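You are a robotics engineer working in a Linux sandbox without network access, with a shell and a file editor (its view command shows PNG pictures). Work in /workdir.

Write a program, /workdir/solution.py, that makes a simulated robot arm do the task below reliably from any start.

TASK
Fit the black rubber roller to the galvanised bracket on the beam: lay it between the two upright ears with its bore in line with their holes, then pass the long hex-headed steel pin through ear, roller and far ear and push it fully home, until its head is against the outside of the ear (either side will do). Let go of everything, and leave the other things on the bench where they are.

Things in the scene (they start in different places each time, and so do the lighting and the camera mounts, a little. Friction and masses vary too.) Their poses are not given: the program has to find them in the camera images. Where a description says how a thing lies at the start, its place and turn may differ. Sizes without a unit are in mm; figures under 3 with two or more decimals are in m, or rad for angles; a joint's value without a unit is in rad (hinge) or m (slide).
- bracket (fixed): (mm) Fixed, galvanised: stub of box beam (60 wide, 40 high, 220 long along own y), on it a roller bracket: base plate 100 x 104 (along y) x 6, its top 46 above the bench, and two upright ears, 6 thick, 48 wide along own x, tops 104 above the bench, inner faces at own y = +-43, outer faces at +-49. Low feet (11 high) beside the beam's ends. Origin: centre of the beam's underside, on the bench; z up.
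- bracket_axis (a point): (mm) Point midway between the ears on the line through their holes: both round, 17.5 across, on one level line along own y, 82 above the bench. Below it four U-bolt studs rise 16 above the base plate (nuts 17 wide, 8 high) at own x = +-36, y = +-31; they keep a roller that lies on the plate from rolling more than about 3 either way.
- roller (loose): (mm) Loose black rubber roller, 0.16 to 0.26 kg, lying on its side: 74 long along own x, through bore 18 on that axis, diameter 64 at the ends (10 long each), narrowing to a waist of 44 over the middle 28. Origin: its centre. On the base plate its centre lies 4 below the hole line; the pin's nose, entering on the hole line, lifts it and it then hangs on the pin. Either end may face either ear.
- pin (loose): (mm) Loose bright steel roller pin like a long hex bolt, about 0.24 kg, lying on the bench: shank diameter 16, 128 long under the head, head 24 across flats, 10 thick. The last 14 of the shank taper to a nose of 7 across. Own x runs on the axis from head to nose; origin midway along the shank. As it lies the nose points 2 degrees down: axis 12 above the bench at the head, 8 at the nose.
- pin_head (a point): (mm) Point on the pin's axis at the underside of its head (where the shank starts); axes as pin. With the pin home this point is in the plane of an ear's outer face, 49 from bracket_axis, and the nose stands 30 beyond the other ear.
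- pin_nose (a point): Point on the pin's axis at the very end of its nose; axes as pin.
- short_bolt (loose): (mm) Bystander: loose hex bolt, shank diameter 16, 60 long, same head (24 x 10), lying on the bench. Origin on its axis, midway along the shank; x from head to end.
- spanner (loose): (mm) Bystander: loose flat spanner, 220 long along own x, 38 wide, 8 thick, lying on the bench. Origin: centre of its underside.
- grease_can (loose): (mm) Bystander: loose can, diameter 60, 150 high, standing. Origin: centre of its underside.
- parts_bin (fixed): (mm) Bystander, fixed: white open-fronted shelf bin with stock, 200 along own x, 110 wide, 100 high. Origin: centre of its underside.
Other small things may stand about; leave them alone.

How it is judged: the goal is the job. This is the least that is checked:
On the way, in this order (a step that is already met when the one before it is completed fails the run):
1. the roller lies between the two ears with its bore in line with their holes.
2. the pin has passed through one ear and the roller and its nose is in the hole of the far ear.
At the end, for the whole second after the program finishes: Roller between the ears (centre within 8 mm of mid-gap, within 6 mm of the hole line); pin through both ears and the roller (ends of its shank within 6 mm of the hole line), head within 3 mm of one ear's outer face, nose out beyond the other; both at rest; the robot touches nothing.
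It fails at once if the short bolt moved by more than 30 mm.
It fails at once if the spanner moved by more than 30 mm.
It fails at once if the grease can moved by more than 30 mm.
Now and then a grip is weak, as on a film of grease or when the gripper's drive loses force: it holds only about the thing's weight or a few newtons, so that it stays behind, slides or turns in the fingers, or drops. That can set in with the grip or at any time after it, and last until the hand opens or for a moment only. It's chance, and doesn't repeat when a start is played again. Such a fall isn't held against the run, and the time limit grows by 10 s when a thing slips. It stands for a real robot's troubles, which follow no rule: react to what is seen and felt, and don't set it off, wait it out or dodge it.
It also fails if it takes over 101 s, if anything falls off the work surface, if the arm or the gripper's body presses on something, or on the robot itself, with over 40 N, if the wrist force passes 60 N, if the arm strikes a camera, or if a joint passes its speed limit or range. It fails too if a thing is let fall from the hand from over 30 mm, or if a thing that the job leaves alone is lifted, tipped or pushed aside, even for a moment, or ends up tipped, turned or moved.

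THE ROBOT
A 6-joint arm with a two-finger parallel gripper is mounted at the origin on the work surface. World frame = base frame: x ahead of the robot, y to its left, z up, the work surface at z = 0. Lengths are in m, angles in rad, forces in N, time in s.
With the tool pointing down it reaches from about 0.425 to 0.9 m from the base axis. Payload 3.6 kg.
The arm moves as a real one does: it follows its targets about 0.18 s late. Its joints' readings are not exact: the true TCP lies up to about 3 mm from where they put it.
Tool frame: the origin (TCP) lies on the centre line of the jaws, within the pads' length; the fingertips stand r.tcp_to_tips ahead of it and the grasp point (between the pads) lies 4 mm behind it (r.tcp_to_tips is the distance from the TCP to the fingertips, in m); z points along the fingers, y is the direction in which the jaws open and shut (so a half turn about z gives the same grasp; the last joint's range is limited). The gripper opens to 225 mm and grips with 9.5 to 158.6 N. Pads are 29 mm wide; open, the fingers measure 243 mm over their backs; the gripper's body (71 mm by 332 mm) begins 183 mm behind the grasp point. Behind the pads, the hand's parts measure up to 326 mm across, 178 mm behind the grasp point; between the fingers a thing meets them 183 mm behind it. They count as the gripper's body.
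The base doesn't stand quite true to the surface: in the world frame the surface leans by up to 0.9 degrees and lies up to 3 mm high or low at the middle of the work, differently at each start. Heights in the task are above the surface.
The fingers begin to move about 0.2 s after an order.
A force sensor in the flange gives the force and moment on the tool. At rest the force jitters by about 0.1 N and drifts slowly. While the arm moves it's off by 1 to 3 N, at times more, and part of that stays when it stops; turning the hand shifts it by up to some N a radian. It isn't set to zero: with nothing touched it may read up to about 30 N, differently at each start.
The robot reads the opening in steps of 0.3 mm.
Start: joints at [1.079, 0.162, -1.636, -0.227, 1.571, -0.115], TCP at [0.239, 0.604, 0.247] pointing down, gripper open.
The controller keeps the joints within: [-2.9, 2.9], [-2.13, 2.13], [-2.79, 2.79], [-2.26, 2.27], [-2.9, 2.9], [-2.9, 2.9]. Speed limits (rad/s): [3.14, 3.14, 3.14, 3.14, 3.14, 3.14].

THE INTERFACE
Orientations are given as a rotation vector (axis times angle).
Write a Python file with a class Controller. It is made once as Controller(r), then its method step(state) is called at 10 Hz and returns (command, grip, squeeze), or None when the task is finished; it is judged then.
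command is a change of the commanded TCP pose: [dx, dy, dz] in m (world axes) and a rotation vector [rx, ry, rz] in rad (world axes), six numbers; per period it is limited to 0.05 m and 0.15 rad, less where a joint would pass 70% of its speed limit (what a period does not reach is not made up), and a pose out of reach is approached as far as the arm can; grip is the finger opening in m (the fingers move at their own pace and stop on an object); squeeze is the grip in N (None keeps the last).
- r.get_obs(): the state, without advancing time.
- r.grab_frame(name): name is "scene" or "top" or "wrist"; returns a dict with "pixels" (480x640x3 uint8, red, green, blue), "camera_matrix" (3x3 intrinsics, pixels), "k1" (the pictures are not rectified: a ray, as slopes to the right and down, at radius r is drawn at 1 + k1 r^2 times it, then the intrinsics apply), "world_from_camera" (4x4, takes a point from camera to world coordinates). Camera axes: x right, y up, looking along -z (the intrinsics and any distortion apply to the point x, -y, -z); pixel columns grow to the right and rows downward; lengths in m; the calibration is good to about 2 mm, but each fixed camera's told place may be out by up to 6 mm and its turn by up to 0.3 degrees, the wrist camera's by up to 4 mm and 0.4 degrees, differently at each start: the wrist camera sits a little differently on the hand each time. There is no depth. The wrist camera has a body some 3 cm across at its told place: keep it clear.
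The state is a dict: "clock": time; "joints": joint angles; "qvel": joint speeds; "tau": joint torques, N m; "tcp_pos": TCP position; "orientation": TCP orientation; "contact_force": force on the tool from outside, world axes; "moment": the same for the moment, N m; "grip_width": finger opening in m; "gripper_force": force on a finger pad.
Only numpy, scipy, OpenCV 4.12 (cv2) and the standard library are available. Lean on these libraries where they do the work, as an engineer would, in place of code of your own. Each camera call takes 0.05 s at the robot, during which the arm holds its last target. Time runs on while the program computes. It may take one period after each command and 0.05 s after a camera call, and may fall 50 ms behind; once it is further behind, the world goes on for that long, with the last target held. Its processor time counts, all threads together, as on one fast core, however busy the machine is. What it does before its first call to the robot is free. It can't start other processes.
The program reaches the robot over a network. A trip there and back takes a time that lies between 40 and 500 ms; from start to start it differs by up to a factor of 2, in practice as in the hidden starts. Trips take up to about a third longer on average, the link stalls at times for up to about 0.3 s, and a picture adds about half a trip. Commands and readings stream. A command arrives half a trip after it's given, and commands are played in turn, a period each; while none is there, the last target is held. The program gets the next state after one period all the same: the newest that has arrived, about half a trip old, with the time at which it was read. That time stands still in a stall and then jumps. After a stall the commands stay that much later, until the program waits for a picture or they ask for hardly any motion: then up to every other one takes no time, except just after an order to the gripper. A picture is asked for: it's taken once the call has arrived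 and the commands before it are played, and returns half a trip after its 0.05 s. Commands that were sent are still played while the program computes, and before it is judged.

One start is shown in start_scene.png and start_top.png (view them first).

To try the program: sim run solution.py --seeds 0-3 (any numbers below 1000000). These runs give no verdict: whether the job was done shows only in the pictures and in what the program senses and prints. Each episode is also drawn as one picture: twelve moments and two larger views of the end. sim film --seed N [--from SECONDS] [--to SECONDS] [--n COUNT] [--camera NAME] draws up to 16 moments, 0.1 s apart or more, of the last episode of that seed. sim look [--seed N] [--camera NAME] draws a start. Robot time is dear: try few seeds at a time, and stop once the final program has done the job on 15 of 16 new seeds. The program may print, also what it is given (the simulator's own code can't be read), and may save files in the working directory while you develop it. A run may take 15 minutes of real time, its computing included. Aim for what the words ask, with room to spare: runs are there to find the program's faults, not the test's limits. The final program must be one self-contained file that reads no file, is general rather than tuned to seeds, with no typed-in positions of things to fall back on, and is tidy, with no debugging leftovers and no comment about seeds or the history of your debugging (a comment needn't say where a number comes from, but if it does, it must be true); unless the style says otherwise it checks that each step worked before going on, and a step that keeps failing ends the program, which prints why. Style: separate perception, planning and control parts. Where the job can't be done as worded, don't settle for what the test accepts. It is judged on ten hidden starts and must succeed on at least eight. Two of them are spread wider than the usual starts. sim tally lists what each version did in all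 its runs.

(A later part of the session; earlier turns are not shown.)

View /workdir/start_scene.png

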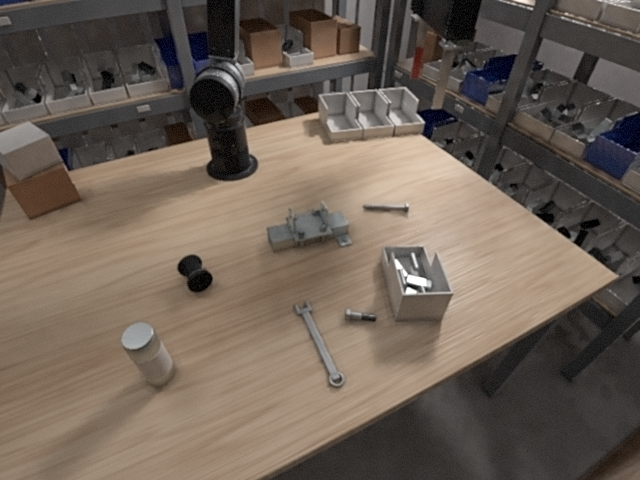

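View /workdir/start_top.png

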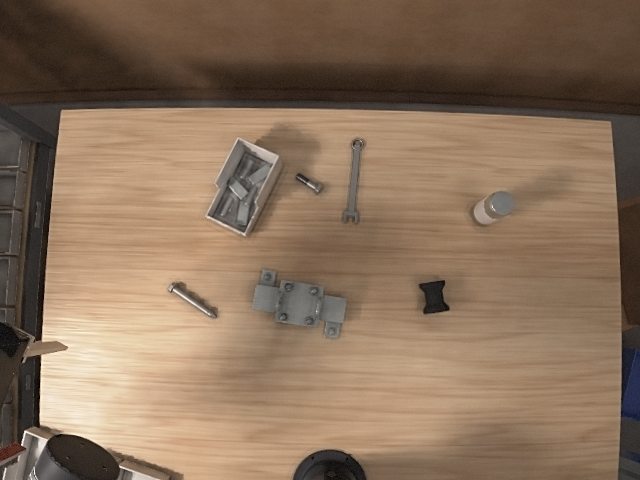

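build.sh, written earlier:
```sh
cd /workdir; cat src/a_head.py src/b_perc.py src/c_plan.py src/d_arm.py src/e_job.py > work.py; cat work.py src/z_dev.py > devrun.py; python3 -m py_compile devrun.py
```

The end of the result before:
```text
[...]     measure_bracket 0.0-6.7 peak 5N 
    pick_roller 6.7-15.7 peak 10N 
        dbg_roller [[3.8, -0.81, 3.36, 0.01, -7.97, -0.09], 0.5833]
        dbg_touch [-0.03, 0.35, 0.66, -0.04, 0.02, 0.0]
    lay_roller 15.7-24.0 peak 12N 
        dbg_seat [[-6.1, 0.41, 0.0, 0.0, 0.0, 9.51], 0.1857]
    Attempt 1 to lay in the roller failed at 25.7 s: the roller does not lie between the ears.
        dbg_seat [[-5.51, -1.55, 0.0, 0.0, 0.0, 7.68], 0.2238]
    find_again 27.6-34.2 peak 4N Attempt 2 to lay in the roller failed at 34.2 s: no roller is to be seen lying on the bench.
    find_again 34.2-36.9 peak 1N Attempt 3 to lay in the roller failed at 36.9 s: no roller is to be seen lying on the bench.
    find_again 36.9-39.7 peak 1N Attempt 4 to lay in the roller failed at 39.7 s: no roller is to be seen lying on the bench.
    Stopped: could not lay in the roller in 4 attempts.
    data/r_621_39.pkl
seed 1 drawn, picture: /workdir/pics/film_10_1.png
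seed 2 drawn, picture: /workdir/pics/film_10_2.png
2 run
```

```bash
cd /workdir; cat > vf.py <<'E'
from dev import *
import sys
ims=[]
for n in sys.argv[2:]:
    L=pickle.load(open(n,'rb'))
    fr=L['frames']; print([(i,f[0],round(f[1],1)) for i,f in enumerate(fr)])
    for i in eval(sys.argv[1]):
        if i<len(fr):
            im=cv2.resize(fr[i][2]['pixels'][20:410,190:450,::-1],None,fx=1.8,fy=1.8,interpolation=cv2.INTER_CUBIC); cv2.putText(im,'%d %s %.1f'%(i,fr[i][0],fr[i][1]),(5,20),0,.6,(0,255,0),1); ims.append(im)
tile(ims,4)
E
python3 vf.py "[3,4,5,6]" data/r_645_74.pkl data/r_621_39.pkl
```

View /workdir/m.png

```text
[(0, 'measure_bracket', 4.7), (1, 'measure_bracket', 6.4), (2, 'pick_roller', 10.2), (3, 'pick_roller', 11.8), (4, 'lay_roller', 18.9), (5, 'lay_roller', 24.9), (6, 'lay_roller', 26.7), (7, 'find_again', 29.6), (8, 'find_again', 33.2), (9, 'find_again', 35.0), (10, 'find_again', 35.8), (11, 'find_again', 37.6), (12, 'find_again', 38.4)]
[(0, 'measure_bracket', 4.9), (1, 'measure_bracket', 6.7), (2, 'pick_roller', 10.9), (3, 'pick_roller', 12.7), (4, 'lay_roller', 19.8), (5, 'lay_roller', 25.7), (6, 'lay_roller', 27.6), (7, 'find_again', 30.3), (8, 'find_again', 34.2), (9, 'find_again', 36.1), (10, 'find_again', 36.9), (11, 'find_again', 38.8), (12, 'find_again', 39.7)]
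```

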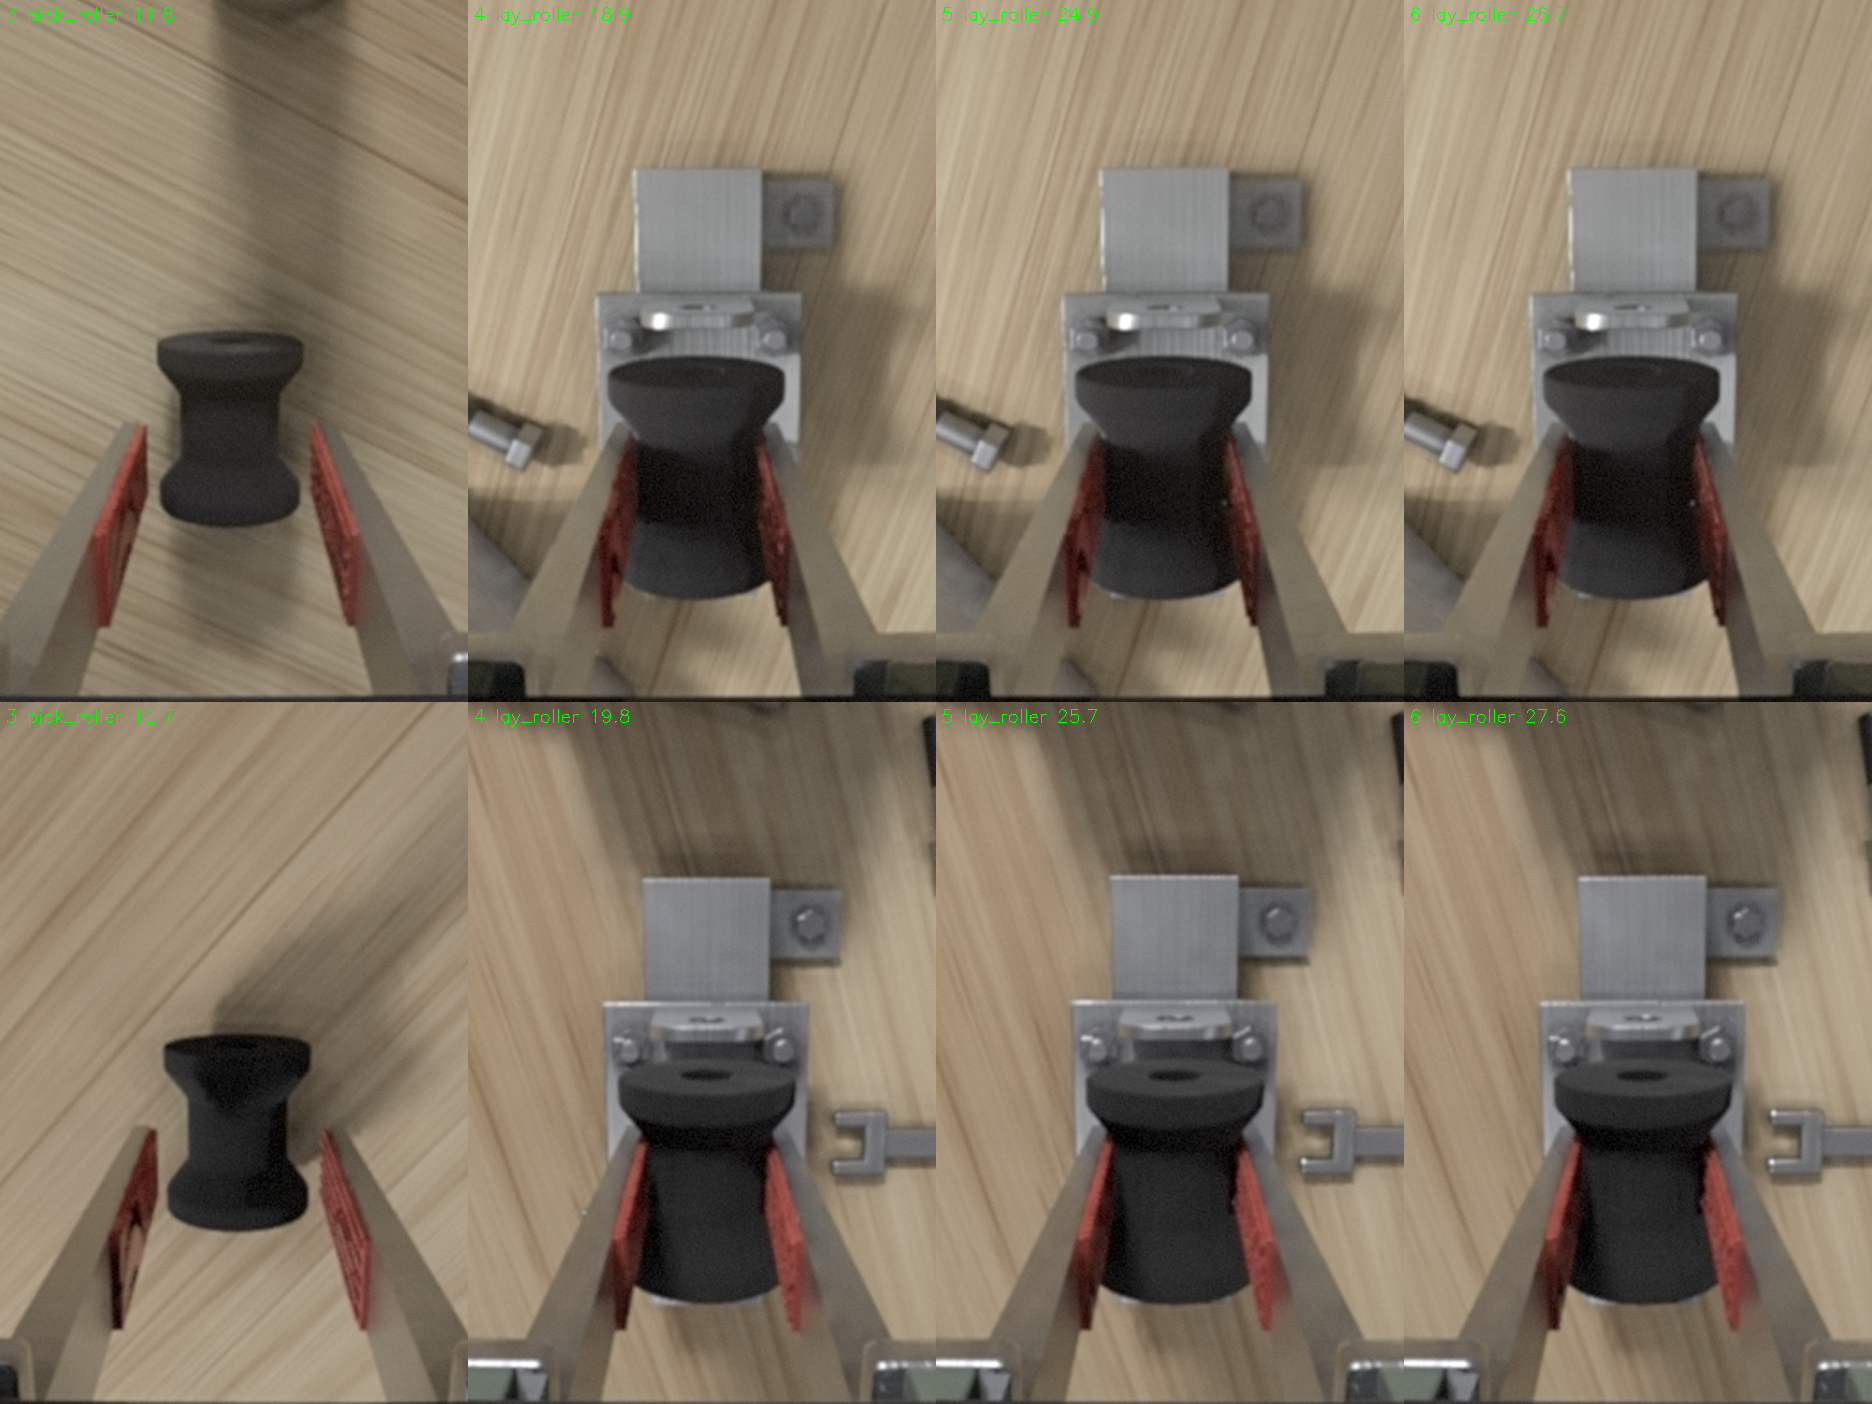

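```bash
cd /workdir; cat > vs.py <<'E'
from dev import *
import sys
L=pickle.load(open(sys.argv[1],'rb')); a,b=float(sys.argv[2]),float(sys.argv[3]); f0=None
np.set_printoptions(precision=1)
Rm=np.eye(3); o=np.zeros(3)
if len(sys.argv)>4:
    h=L['places']['bracket']@pose((0,L['side']*.049,.082),(0,0,-L['side']*np.pi/2)); Rm=h[:3,:3]; o=h[:3,3]
for s,T,op,sq in L['states']:
    if a<=s['clock']<=b:
        f0=s['contact_force'] if f0 is None else f0
        print('%.2f'%s['clock'],(s['tcp_pos']-o)@Rm*1e3,(T[:3,3]-s['tcp_pos'])@Rm*1e3,(s['contact_force']-f0)@Rm,'w %.1f/%.0f gf %.1f/%.0f'%(s['grip_width']*1e3,op*1e3,s['gripper_force'],sq))
E
python3 vs.py data/r_645_74.pkl 12.5 14.2; python3 vs.py data/r_645_74.pkl 18.8 27
```

```text
12.50 [ 478.4 -452.8   80.1] [  0.3   0.5 -42. ] [0. 0. 0.] w 62.0/62 gf 0.0/40
12.60 [ 478.3 -452.7   70.3] [  0.4   0.4 -41.1] [ 0.6  0.4 -1.2] w 62.0/62 gf 0.0/40
12.70 [ 478.3 -452.6   58.3] [  0.5   0.3 -32.6] [ 0.2 -0.4 -0.6] w 62.0/62 gf 0.0/40
12.79 [ 478.2 -452.5   47.1] [  0.6   0.2 -21.3] [ 0.2 -0.9 -2.5] w 62.0/62 gf 0.0/40
12.90 [ 478.  -452.3   35.7] [  0.8   0.  -10. ] [ 2.3  0.2 -3.7] w 62.0/62 gf 0.0/40
13.00 [ 478.  -452.3   29.3] [ 0.8  0.  -3.6] [ 0.6 -1.1 -3.1] w 62.0/62 gf 0.0/40
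13.10 [ 478.2 -452.5   26.8] [ 0.6  0.2 -1.1] [ 0.5  0.1 -3. ] w 62.0/62 gf 0.0/40
13.20 [ 478.3 -452.8   26.2] [ 0.4  0.5 -0.5] [ 0.4 -0.4 -2.4] w 62.0/62 gf 0.0/40
13.30 [ 478.4 -452.8   26. ] [ 0.4  0.5 -0.3] [ 0.5  0.1 -2.3] w 62.0/0 gf 0.0/40
13.40 [ 478.4 -452.8   25.9] [ 0.4  0.5 -0.2] [ 0.6 -0.2 -2.3] w 62.0/0 gf 0.0/40
13.50 [ 478.4 -452.8   25.8] [ 0.4  0.5 -0.1] [ 0.5 -0.1 -2.3] w 62.0/0 gf 0.0/40
13.60 [ 478.3 -452.7   25.8] [ 0.4  0.5 -0. ] [ 0.7 -0.1 -2.3] w 62.0/0 gf 0.0/40
13.70 [ 478.3 -452.7   25.7] [0.4 0.4 0. ] [ 0.8 -0.1 -2.9] w 53.7/0 gf 0.0/40
13.78 [ 478.3 -452.7   25.8] [ 0.4  0.5 -0. ] [-0.8 -0.6 -0.4] w 43.5/0 gf 95.1/40
13.90 [ 478.3 -452.7   25.7] [0.5 0.5 5.8] [-0.5  0.7 -0.6] w 43.2/0 gf 97.5/40
14.00 [ 478.3 -452.7   25.7] [ 0.4  0.5 21.4] [-0.4  0.7 -0.5] w 43.2/0 gf 97.5/40
14.10 [ 478.3 -452.7   25.7] [ 0.4  0.5 43.9] [-0.7  0.8 -0.5] w 43.2/0 gf 97.5/40
14.19 [ 477.7 -452.    25.8] [ 1.  -0.3 70.5] [ 4.  -2.5 -4.2] w 43.2/0 gf 97.3/40
19.05 [646.8  76.9 142.2] [-0.  -0.  -8.4] [0. 0. 0.] w 43.5/0 gf 57.2/12
19.15 [646.8  76.9 142.2] [ -0.2  -0.  -17.3] [ 0.2 -0.1  1. ] w 43.8/0 gf 52.6/12
19.25 [647.   76.9 140.6] [ -0.4  -0.1 -26.3] [1.  0.2 2.3] w 43.8/0 gf 52.6/12
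19.35 [646.9  76.9 136.1] [ -0.4  -0.1 -32.9] [0.3 0.7 1.5] w 43.8/0 gf 52.6/12
19.45 [646.8  76.9 129.1] [ -0.4  -0.1 -36.4] [ 0.4 -0.1  2. ] w 43.8/0 gf 52.6/12
19.55 [646.7  76.9 120.2] [ -0.4  -0.1 -36.4] [0.3 0.4 1. ] w 43.8/0 gf 52.6/12
19.65 [646.5  76.9 109.8] [ -0.3  -0.2 -32.3] [-0.7  0.2  1.4] w 43.8/0 gf 52.6/12
19.75 [646.3  76.9  99.3] [ -0.1  -0.2 -24.1] [ 0.1 -0.6  0.8] w 43.8/0 gf 52.6/12
19.85 [646.2  76.9  89.8] [  0.1  -0.2 -14.5] [ 0.2  0.4 -0.2] w 43.8/0 gf 52.6/12
19.95 [646.   76.9  82.3] [ 0.2 -0.2 -7. ] [ 0.3  0.6 -0.2] w 43.8/0 gf 52.6/12
20.05 [646.   76.9  77.9] [ 0.2 -0.2 -2.6] [-0.2  0.7 -0.2] w 43.8/0 gf 52.6/12
20.15 [646.1  76.9  76.1] [ 0.1 -0.2 -0.8] [-0.   0.7  0.5] w 43.8/0 gf 52.6/12
20.25 [646.3  76.9  75.7] [-0.1 -0.1 -0.4] [0.4 0.6 0.8] w 43.8/0 gf 52.6/12
20.35 [646.3  76.9  75.5] [-0.1 -0.2 -0.8] [0.4 0.5 0.7] w 43.8/0 gf 52.6/12
20.45 [646.3  76.9  75.4] [-0.1 -0.2 -1.3] [0.4 0.7 0.5] w 43.8/0 gf 52.6/12
20.55 [646.3  76.9  75.3] [-0.  -0.2 -1.8] [0.2 0.5 0.8] w 43.8/0 gf 52.6/12
20.65 [646.3  76.9  74.9] [-0.  -0.2 -2.1] [0.2 0.4 0.8] w 43.8/0 gf 52.6/12
20.75 [646.2  76.9  74.4] [ 0.  -0.2 -2.1] [0.2 0.3 0.8] w 43.8/0 gf 52.6/12
20.85 [646.2  76.9  73.8] [ 0.  -0.2 -2.2] [0.  0.2 0.9] w 43.8/0 gf 52.6/12
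20.95 [646.2  76.9  73.2] [ 0.  -0.2 -2.1] [0.2 0.2 0.7] w 43.8/0 gf 52.6/12
21.05 [646.2  76.9  72.6] [ 0.  -0.2 -2.1] [0.3 0.4 1. ] w 43.8/0 gf 52.6/12
21.15 [646.2  76.9  72. ] [ 0.  -0.2 -2.1] [0.4 0.4 0.4] w 43.8/0 gf 52.6/12
21.25 [646.2  76.9  71.4] [ 0.  -0.2 -2.2] [0.6 0.3 0.6] w 43.8/0 gf 52.6/12
21.35 [646.2  76.9  70.8] [ 0.  -0.2 -2.1] [0.2 0.6 0.8] w 43.8/0 gf 52.6/12
21.45 [646.2  76.9  70.2] [ 0.  -0.1 -2.2] [0.4 0.4 1.1] w 43.8/0 gf 52.6/12
21.55 [646.2  76.9  69.6] [ 0.  -0.2 -2.2] [0.2 0.9 1.2] w 43.8/0 gf 52.6/12
21.65 [646.3  76.9  69.2] [-0.1 -0.2 -0.2] [-1.8  1.5  5.9] w 43.8/0 gf 52.4/12
21.75 [646.7  76.9  69. ] [-0.5 -0.2 -0.1] [-4.7  1.1 12.3] w 43.8/0 gf 52.2/12
21.84 [647.   76.9  69. ] [-0.7 -0.2 -0.1] [-6.   1.3 14.7] w 43.8/0 gf 52.2/12
21.95 [647.   76.9  69. ] [-0.8 -0.2 -0.1] [-5.7  1.2 14.2] w 43.8/0 gf 52.2/12
22.05 [647.   76.9  69. ] [-0.8 -0.2 -0.1] [-5.6  1.1 14.3] w 43.8/62 gf 52.2/12
22.15 [647.   76.9  69. ] [-0.8 -0.2 -0.1] [-5.9  1.2 14.5] w 43.8/62 gf 52.2/12
22.25 [647.   76.9  69. ] [-0.8 -0.1 -0.1] [-5.7  1.3 14.3] w 43.8/62 gf 52.2/12
22.34 [647.   76.9  69. ] [-0.8 -0.2 -0.1] [-5.7  1.3 14.4] w 43.8/62 gf 52.2/12
22.45 [647.   76.9  69. ] [-0.7 -0.2 -0.1] [-6.1  0.7 13.4] w 44.3/62 gf 39.5/12
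22.55 [647.   76.9  69. ] [-0.7 -0.1 -0.1] [-6.2  0.8 13.5] w 44.3/62 gf 39.5/12
22.65 [647.   76.9  69. ] [-0.8 -0.1 -0.1] [-6.3  0.7 13.3] w 44.3/62 gf 39.5/12
22.75 [647.   76.9  69. ] [-0.7 -0.2 -0.1] [-6.2  0.8 13.5] w 44.3/62 gf 39.5/12
22.85 [647.   76.9  69. ] [-0.8 -0.2 -0.1] [-6.1  0.6 13.3] w 44.3/62 gf 39.5/12
22.94 [647.   76.9  69. ] [-0.7 -0.2 -0.1] [-6.1  0.9 13.4] w 44.3/62 gf 39.5/12
23.05 [647.   76.9  69. ] [-0.7 -0.2 -0.1] [-6.2  0.9 13.3] w 44.3/62 gf 39.5/12
23.15 [647.   76.9  69. ] [-0.8 -0.2 -0.1] [-6.4  0.7 13.7] w 44.3/62 gf 39.5/12
23.25 [647.   76.9  69. ] [-0.8 -0.2  5.2] [-6.2  0.6 13.6] w 44.3/62 gf 39.5/12
23.33 [647.   76.9  69. ] [-0.7 -0.1 18.4] [-6.2  0.8 13.7] w 44.3/62 gf 39.5/12
23.45 [647.   76.9  69. ] [-0.8 -0.2 35.4] [-6.2  0.9 13.6] w 44.3/62 gf 39.5/12
23.55 [646.1  76.9  69.1] [ 0.2 -0.2 52.5] [4.9 0.6 6.8] w 44.3/62 gf 40.7/12
23.65 [641.4  76.9  72.8] [ 4.9 -0.2 61.9] [-2.4  0.6 -3.8] w 44.3/62 gf 40.4/12
23.75 [642.1  76.9  86.5] [ 4.2 -0.2 53.5] [ 0.3 -0.  -0.3] w 44.3/62 gf 40.5/12
23.85 [642.8  76.9 102.4] [ 3.4 -0.2 37.6] [0.2 0.2 0.7] w 44.3/62 gf 40.5/12
23.95 [643.4  76.9 116.9] [ 2.9 -0.2 23.1] [0.4 1.8 2.2] w 44.3/62 gf 40.5/12
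24.05 [643.6  76.9 126.9] [ 2.6 -0.1 13.1] [0.1 1.1 1.4] w 44.3/62 gf 40.5/12
24.14 [644.3  76.9 132.7] [ 1.9 -0.1  7.3] [-0.3  1.2  1.6] w 44.3/62 gf 40.5/12
24.24 [644.9  76.9 136. ] [ 1.3 -0.2  4. ] [0.5 0.4 1. ] w 44.3/62 gf 40.5/12
24.35 [645.4  76.9 137.9] [ 0.8 -0.2  2.1] [ 0.2 -0.1  0.7] w 44.3/62 gf 40.5/12
24.45 [645.7  76.9 138.8] [ 0.5 -0.1  1.2] [0.2 0.6 0.6] w 44.3/62 gf 40.5/12
24.55 [645.9  76.9 139.3] [ 0.3 -0.2  0.7] [ 0.4  0.7 -0. ] w 44.3/62 gf 40.5/12
24.65 [646.   76.9 139.6] [ 0.2 -0.2  0.4] [0.3 1.  0. ] w 44.3/62 gf 40.5/12
24.74 [646.1  76.9 139.8] [0.  0.  0.1] [0.6 0.8 0.2] w 44.3/62 gf 40.5/12
25.04 [646.2  76.9 139.9] [-0. -0. -0.] [0.2 0.7 0.4] w 44.3/62 gf 40.5/12
25.14 [646.2  76.9 139.9] [-0.  0. -0.] [0.4 0.6 0.3] w 44.3/62 gf 40.5/12
25.24 [646.2  76.9 140. ] [-0.  -0.  -0.1] [0.4 0.6 0.2] w 44.3/62 gf 40.5/12
25.34 [646.2  76.9 139.9] [-0.  0. -0.] [0.4 0.7 0.2] w 44.3/62 gf 40.5/12
25.43 [646.2  76.9 139.9] [-0.  0. -0.] [0.4 0.7 0.4] w 44.3/62 gf 40.5/12
25.54 [646.2  76.9 140. ] [-0.   0.  -0.1] [0.3 0.6 0.2] w 44.3/62 gf 40.5/12
25.64 [646.2  76.9 139.9] [-0. -0. -0.] [0.5 0.6 0.2] w 44.3/62 gf 40.5/12
25.74 [646.2  76.9 139.9] [-0. -0. -0.] [0.3 0.6 0.2] w 44.3/62 gf 40.5/12
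25.84 [646.2  76.9 139.9] [-0.  0. -0.] [0.4 0.7 0.1] w 44.3/62 gf 40.5/12
25.94 [646.2  76.9 140. ] [-0.   0.  -0.1] [0.3 0.7 0.4] w 44.3/62 gf 40.5/12
26.04 [646.2  76.9 140. ] [-0.  0. -0.] [0.3 0.6 0.2] w 44.3/62 gf 40.5/12
26.14 [646.2  76.9 140. ] [-0.   0.  -0.1] [0.4 0.6 0.1] w 44.3/62 gf 40.5/12
26.24 [646.2  76.9 140. ] [-0.   0.  -0.1] [0.5 0.7 0.1] w 44.3/62 gf 40.5/12
26.34 [646.2  76.9 139.9] [ 0.  0. -0.] [0.4 0.8 0.4] w 44.3/62 gf 40.5/12
26.44 [646.2  76.9 139.9] [ 0. -0. -0.] [0.4 0.7 0.2] w 44.3/62 gf 40.5/12
26.53 [646.2  76.9 139.9] [0. 0. 0.] [0.1 0.6 0.1] w 44.3/62 gf 40.5/12
26.80 [646.1  76.9 139.9] [0. 0. 0.] [0.2 0.6 0.3] w 44.3/62 gf 40.5/12
26.80 [646.1  76.9 139.9] [0. 0. 0.] [0.2 0.6 0.3] w 44.3/62 gf 40.5/12
```

```bash
cd /workdir; python3 - <<'E'
s=open('src/d_arm.py').read()
a=s.index("    def open(self"); b=s.index("    def grip(self")
s=s[:a]+'''    def preset(self, opening):
        """Start the fingers towards an opening. Their drive locks itself, so freeing it takes force."""
        self.held_width = None
        self.opening, self.squeeze = opening, OPENING_FORCE

    def open(self, opening):
        self.preset(opening)
        start = self.clock
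        while self.state["grip_width"] < opening - 3 * MM:
            if self.clock > start + 2.5:
                raise StepFailed("the fingers did not open")
            yield from self.tick()

    def close(self, squeeze):
        """Shut the fingers; returns the opening at which they stopped."""
        self.opening, self.squeeze = 0.0, squeeze
        start, first = self.clock, self.state["grip_width"]
        while self.clock < start + 2.5:
            before, read_at = self.state["grip_width"], self.clock
            yield from self.tick()
            width = self.state["grip_width"]
            if width < first - 1 * MM and self.clock > read_at + 0.05 and before - width < 0.5 * MM:
                break
        return self.state["grip_width"]

    def grip(self, width, squeeze):
        """Close on a part of a known width."""
        found = yield from self.close(squeeze)
        if abs(found - width) > 2.5 * MM:
            raise StepFailed(f"the fingers closed to {found / MM:.1f} mm, not {width / MM:.0f}")
        self.held_width = found

'''+s[s.index("    def feel("):]
s=s.replace("class StepFailed","OPENING_FORCE = 150.0\n\n\nclass StepFailed").replace("self.squeeze = 40.0","self.squeeze = OPENING_FORCE")
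s=s.replace("yield from self.move(at_height(self.target, height))","yield from self.move(at_height(self.target, height), 0.2)")
open('src/d_arm.py','w').write(s)
s=open('src/c_plan.py').read()
s=s.replace("ACCELERATION = 1.5","SWING_ACCELERATION = 1.5\nSTRAIGHT_ACCELERATION = 0.6  # low, for the joints lag unequally and the hand strays from its line")
s=s.replace("np.sqrt(6 * distance / ACCELERATION), 1.5 * np","np.sqrt(6 * distance / STRAIGHT_ACCELERATION),\n                   1.5 * np").replace("/ ACCELERATION)","/ SWING_ACCELERATION)")
open('src/c_plan.py','w').write(s)
s=open('src/e_job.py').read()
s=s.replace("arm.opening = ROLLER_OPENING","arm.preset(ROLLER_OPENING)").replace("arm.opening = opening","arm.preset(opening)")
s=s.replace("LIGHT_SQUEEZE = 12.0  # lets a part slide in the fingers rather than be forced\n","").replace("ROLLER_SQUEEZE = 40.0","ROLLER_SQUEEZE = 25.0").replace("PIN_SQUEEZE = 80.0","PIN_SQUEEZE = 40.0")
s=s.replace("                arm.squeeze = LIGHT_SQUEEZE\n","")
s=s.replace("ROLLER_WAIST + 1 * MM","ROLLER_WAIST")
a=s.index("        yield from arm.move(hand @ shift(z=-72"); b=s.index("        self.dbg_touch")
s=s[:a]+'''        yield from arm.move(hand @ shift(z=-13 * MM), 0.15)
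        yield from arm.settle()
        touched = yield from arm.feel(-UP, 19 * MM, 8 * MM, 2.4 * MM, 3)
'''+s[b:]
s=s.replace('''        arm.squeeze = 20
        yield from arm.open(0.0)
''','''        self.dbg_w = yield from arm.close(PIN_SQUEEZE)
''')
open('src/e_job.py','w').write(s)
E
sh build.sh; sim run devrun.py --seeds 1-2
```

```text
seed 1: ran (55.66 s, 1.77 s of it while the program computed)
  peaks (forces smoothed over 0.04 s; joint_speed as a share of its limit): {'wrist_N': 14.43, 'joint_speed': 0.6}
  printed:
    side -1 {1: (22.0, 0, 0), -1: (0.0, 0, 0)} {'bracket': [642.32, 85.97, 0.0, 0.0, 0.0, 17.79], 'roller': [476.24, -441.79, 32.0, 0.0, 0.0, 26.45], 'spanner': [786.33, -170.62, 0.0, 0.0, 0.0, 2.44], 'pin': [487.85, 363.47, 10.0, 0.0, 1.9, 136.77]}
    measure_bracket 0.0-6.6 peak 11N 
    pick_roller 6.6-16.0 peak 12N 
        dbg_touch [0.07, -0.94, 0.75, 0.16, 0.02, -0.02]
    lay_roller 16.0-23.5 peak 20N 
        dbg_seat [[1.67, -1.58, 0.0, 0.0, 0.0, 1.33], 0.567]
    Attempt 1 to lay in the roller failed at 25.2 s: the roller does not lie between the ears.
        dbg_seat [[1.61, -1.56, 0.0, 0.0, 0.0, 1.28], 0.5729]
    find_again 25.8-31.3 peak 11N 
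    pick_roller 31.3-35.0 peak 11N Attempt 2 to lay in the roller failed at 35.0 s: the roller is not where it was.
        dbg_seat [[2.03, -1.34, 0.0, 0.0, 0.0, 1.88], 0.5183]
    find_again 35.6-41.0 peak 11N 
    pick_roller 41.0-44.7 peak 11N Attempt 3 to lay in the roller failed at 44.7 s: the roller is not where it was.
        dbg_seat [[2.07, -1.54, 0.0, 0.0, 0.0, 1.84], 0.5031]
    find_again 45.3-50.6 peak 11N 
    pick_roller 50.6-54.2 peak 11N Attempt 4 to lay in the roller failed at 54.2 s: the roller is not where it was.
    Stopped: could not lay in the roller in 4 attempts.
    data/r_646_74.pkl
seed 2: ran (36.61 s, 1.64 s of it while the program computed)
  peaks (forces smoothed over 0.04 s; joint_speed as a share of its limit): {'wrist_N': 37.8, 'joint_speed': 0.32}
  printed:
    side 1 {1: (0.0, 0, 0), -1: (231.5, 0, 0)} {'bracket': [630.6, -38.19, 0.0, 0.0, 0.0, 163.51], 'roller': [448.47, -292.2, 32.0, 0.0, 0.0, 132.65], 'spanner': [797.46, -119.75, 0.0, 0.0, 0.0, 163.61], 'pin': [521.24, 398.7, 10.0, 0.0, 1.9, -156.03]}
    measure_bracket 0.0-6.9 peak 4N 
    pick_roller 6.9-16.6 peak 8N 
        dbg_touch [0.19, 0.43, -0.17, -0.06, 0.01, -0.02]
    lay_roller 16.6-24.1 peak 37N 
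        dbg_seat [[-4.1, 0.97, 0.0, 0.0, 0.0, -3.98], 0.3579]
    Attempt 1 to lay in the roller failed at 25.9 s: the roller does not lie between the ears.
        dbg_seat [[-4.07, 1.03, 0.0, 0.0, 0.0, -3.97], 0.3474]
    find_again 26.6-32.2 peak 5N Attempt 2 to lay in the roller failed at 32.2 s: no roller is to be seen lying on the bench.
    find_again 32.2-33.7 peak 0N Attempt 3 to lay in the roller failed at 33.7 s: no roller is to be seen lying on the bench.
    find_again 33.7-35.1 peak 0N Attempt 4 to lay in the roller failed at 35.1 s: no roller is to be seen lying on the bench.
    Stopped: could not lay in the roller in 4 attempts.
    data/r_621_39.pkl
seed 1 drawn, picture: /workdir/pics/film_12_1.png
seed 2 drawn, picture: /workdir/pics/film_12_2.png
2 run
```

```bash
cd /workdir; cat > t5.py <<'E'
from dev import *
exec(open('src/c_plan.py').read())
import sys
ims=[]
for n in sys.argv[1:]:
    L=pickle.load(open(n,'rb')); _,t,f,H,w=[x for x in L['frames'] if x[0]=='lay_roller'][0]
    v=View(f); v.correct(L['E']); v.hide(hand_model(w),H); seat=roller_seat(hole_frame(L['places']['bracket'],L['side']))
    r=fit_outline(ROLLER,rubber_contrast,seat,[v],(5*MM,5*MM,0,0,0,.1)); print(show(inverse(seat)@r.pose),r.support)
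    v.rgb=255*(v.rgb/255)**.6
    ims+= [draw(v,ROLLER,seat,5,contrast=rubber_contrast),draw(v,ROLLER,r.pose,5,contrast=rubber_contrast)]
tile(ims,2)
E
python3 t5.py data/r_646_74.pkl data/r_621_39.pkl; python3 vs.py data/r_621_39.pkl 21.5 24.8
```

View /workdir/m.png

```text
[ 1.77 -1.51  0.    0.    0.    1.24] 0.5670103092783505
[-4.12  0.99  0.    0.    0.   -4.12] 0.35789473684210527
21.54 [621.7 -39.3  79.9] [-0.1 -0.3 -2.7] [0. 0. 0.] w 43.5/0 gf 83.2/25
21.64 [621.7 -39.3  79.3] [-0.1 -0.3 -2.7] [-0.1 -0.1  0.2] w 43.5/0 gf 83.2/25
21.74 [621.7 -39.4  78.7] [-0.1 -0.3 -2.7] [-0.2 -0.2  0.4] w 43.5/0 gf 83.2/25
21.84 [621.7 -39.3  78. ] [-0.2 -0.3 -2.7] [ 0.3 -0.6  0.1] w 43.5/0 gf 83.2/25
21.94 [621.7 -39.3  77.3] [-0.1 -0.3 -2.7] [ 0.1 -0.7  0.3] w 43.5/0 gf 83.2/25
22.04 [621.7 -39.4  76.7] [-0.1 -0.3 -2.7] [-0.1 -0.5  0. ] w 43.5/0 gf 83.2/25
22.14 [621.7 -39.3  76.1] [-0.2 -0.3 -2.7] [-0.1 -0.3  0.4] w 43.5/0 gf 83.2/25
22.23 [621.7 -39.4  75.4] [-0.1 -0.3 -2.7] [ 0.  -0.4  0.2] w 43.5/0 gf 83.2/25
22.34 [621.7 -39.4  74.7] [-0.1 -0.3 -2.7] [ 0.2 -0.3  0.3] w 43.5/0 gf 83.2/25
22.44 [621.7 -39.3  74.1] [-0.1 -0.3 -2.7] [-0.4 -0.7  0.1] w 43.5/0 gf 83.2/25
22.54 [621.7 -39.4  73.4] [-0.1 -0.3 -2.7] [-0.2 -0.7  0.2] w 43.5/0 gf 83.2/25
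22.63 [621.7 -39.4  72.9] [-0.1 -0.3 -2.7] [-0.2 -0.4  0.3] w 43.5/0 gf 83.2/25
22.74 [621.7 -39.3  72.1] [-0.1 -0.3 -2.7] [-0.3 -0.6  0.3] w 43.5/0 gf 83.2/25
22.84 [621.7 -39.3  71.4] [-0.1 -0.3 -2.7] [-0.3 -0.3  0.1] w 43.5/0 gf 83.2/25
22.94 [621.7 -39.3  70.8] [-0.1 -0.3 -2.7] [-0.2 -0.2  0.2] w 43.5/0 gf 83.2/25
23.04 [621.7 -39.3  70.2] [-0.1 -0.3 -2.7] [-0.3 -0.1  0.2] w 43.5/0 gf 83.2/25
23.14 [621.7 -39.4  69.5] [-0.1 -0.3 -0.3] [-1.2 -0.4  3. ] w 43.5/0 gf 83.1/25
23.24 [622.  -39.4  69.4] [-0.4 -0.2 -0.2] [-11.9   0.6  18.4] w 43.5/0 gf 83.1/25
23.34 [622.1 -39.4  69.3] [-0.6 -0.2 -0.1] [-21.5   2.2  32.2] w 43.5/0 gf 83.1/25
23.45 [622.2 -39.5  69.3] [-0.6 -0.2 -0.1] [-22.1   2.3  32.6] w 43.5/0 gf 83.1/25
23.54 [622.1 -39.4  69.3] [-0.5 -0.2 -0.1] [-22.2   2.3  32.6] w 43.5/62 gf 83.1/150
23.64 [622.1 -39.5  69.3] [-0.6 -0.2 -0.1] [-22.1   2.3  32.4] w 43.5/62 gf 83.1/150
23.74 [622.2 -39.4  69.3] [-0.6 -0.2 -0.1] [-11.2   0.6  25.2] w 42.7/62 gf 213.2/150
23.84 [622.2 -39.5  69.3] [-0.6 -0.2 -0.1] [-11.5   0.5  25.4] w 42.7/62 gf 213.6/150
23.93 [622.2 -39.4  69.3] [-0.6 -0.2 -0.1] [-2.5 -0.9 11.2] w 44.3/62 gf 32.1/150
24.04 [622.2 -39.5  69.3] [-0.6 -0.2 -0.1] [ 6.1 -2.4  2.5] w 57.1/62 gf 10.0/150
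24.14 [622.1 -39.4  69.2] [-0.6 -0.3  2.4] [ 3.2 -1.1  1.3] w 61.2/62 gf 4.4/150
24.24 [622.2 -39.4  69.2] [-0.6 -0.2  8.9] [ 2.8 -0.9  0.9] w 61.8/62 gf 4.1/150
24.33 [622.2 -39.4  69.2] [-0.6 -0.2 18.3] [ 2.8 -1.1  0.9] w 62.0/62 gf 4.1/150
24.44 [622.  -39.4  69.1] [-0.4 -0.3 29.6] [ 3.6 -1.3  3.3] w 62.0/62 gf 3.9/150
24.53 [618.7 -38.8  67.4] [ 2.9 -0.9 43.1] [ 2.5 -0.2  2. ] w 62.0/62 gf 1.2/150
24.63 [616.5 -38.3  70.8] [ 5.1 -1.3 50.8] [ 4.6 -1.  -4. ] w 62.0/62 gf 2.9/150
24.73 [618.6 -38.7  81.6] [ 3.  -0.9 49.5] [ 0.2 -1.2 -0.8] w 62.0/62 gf 0.0/150
```

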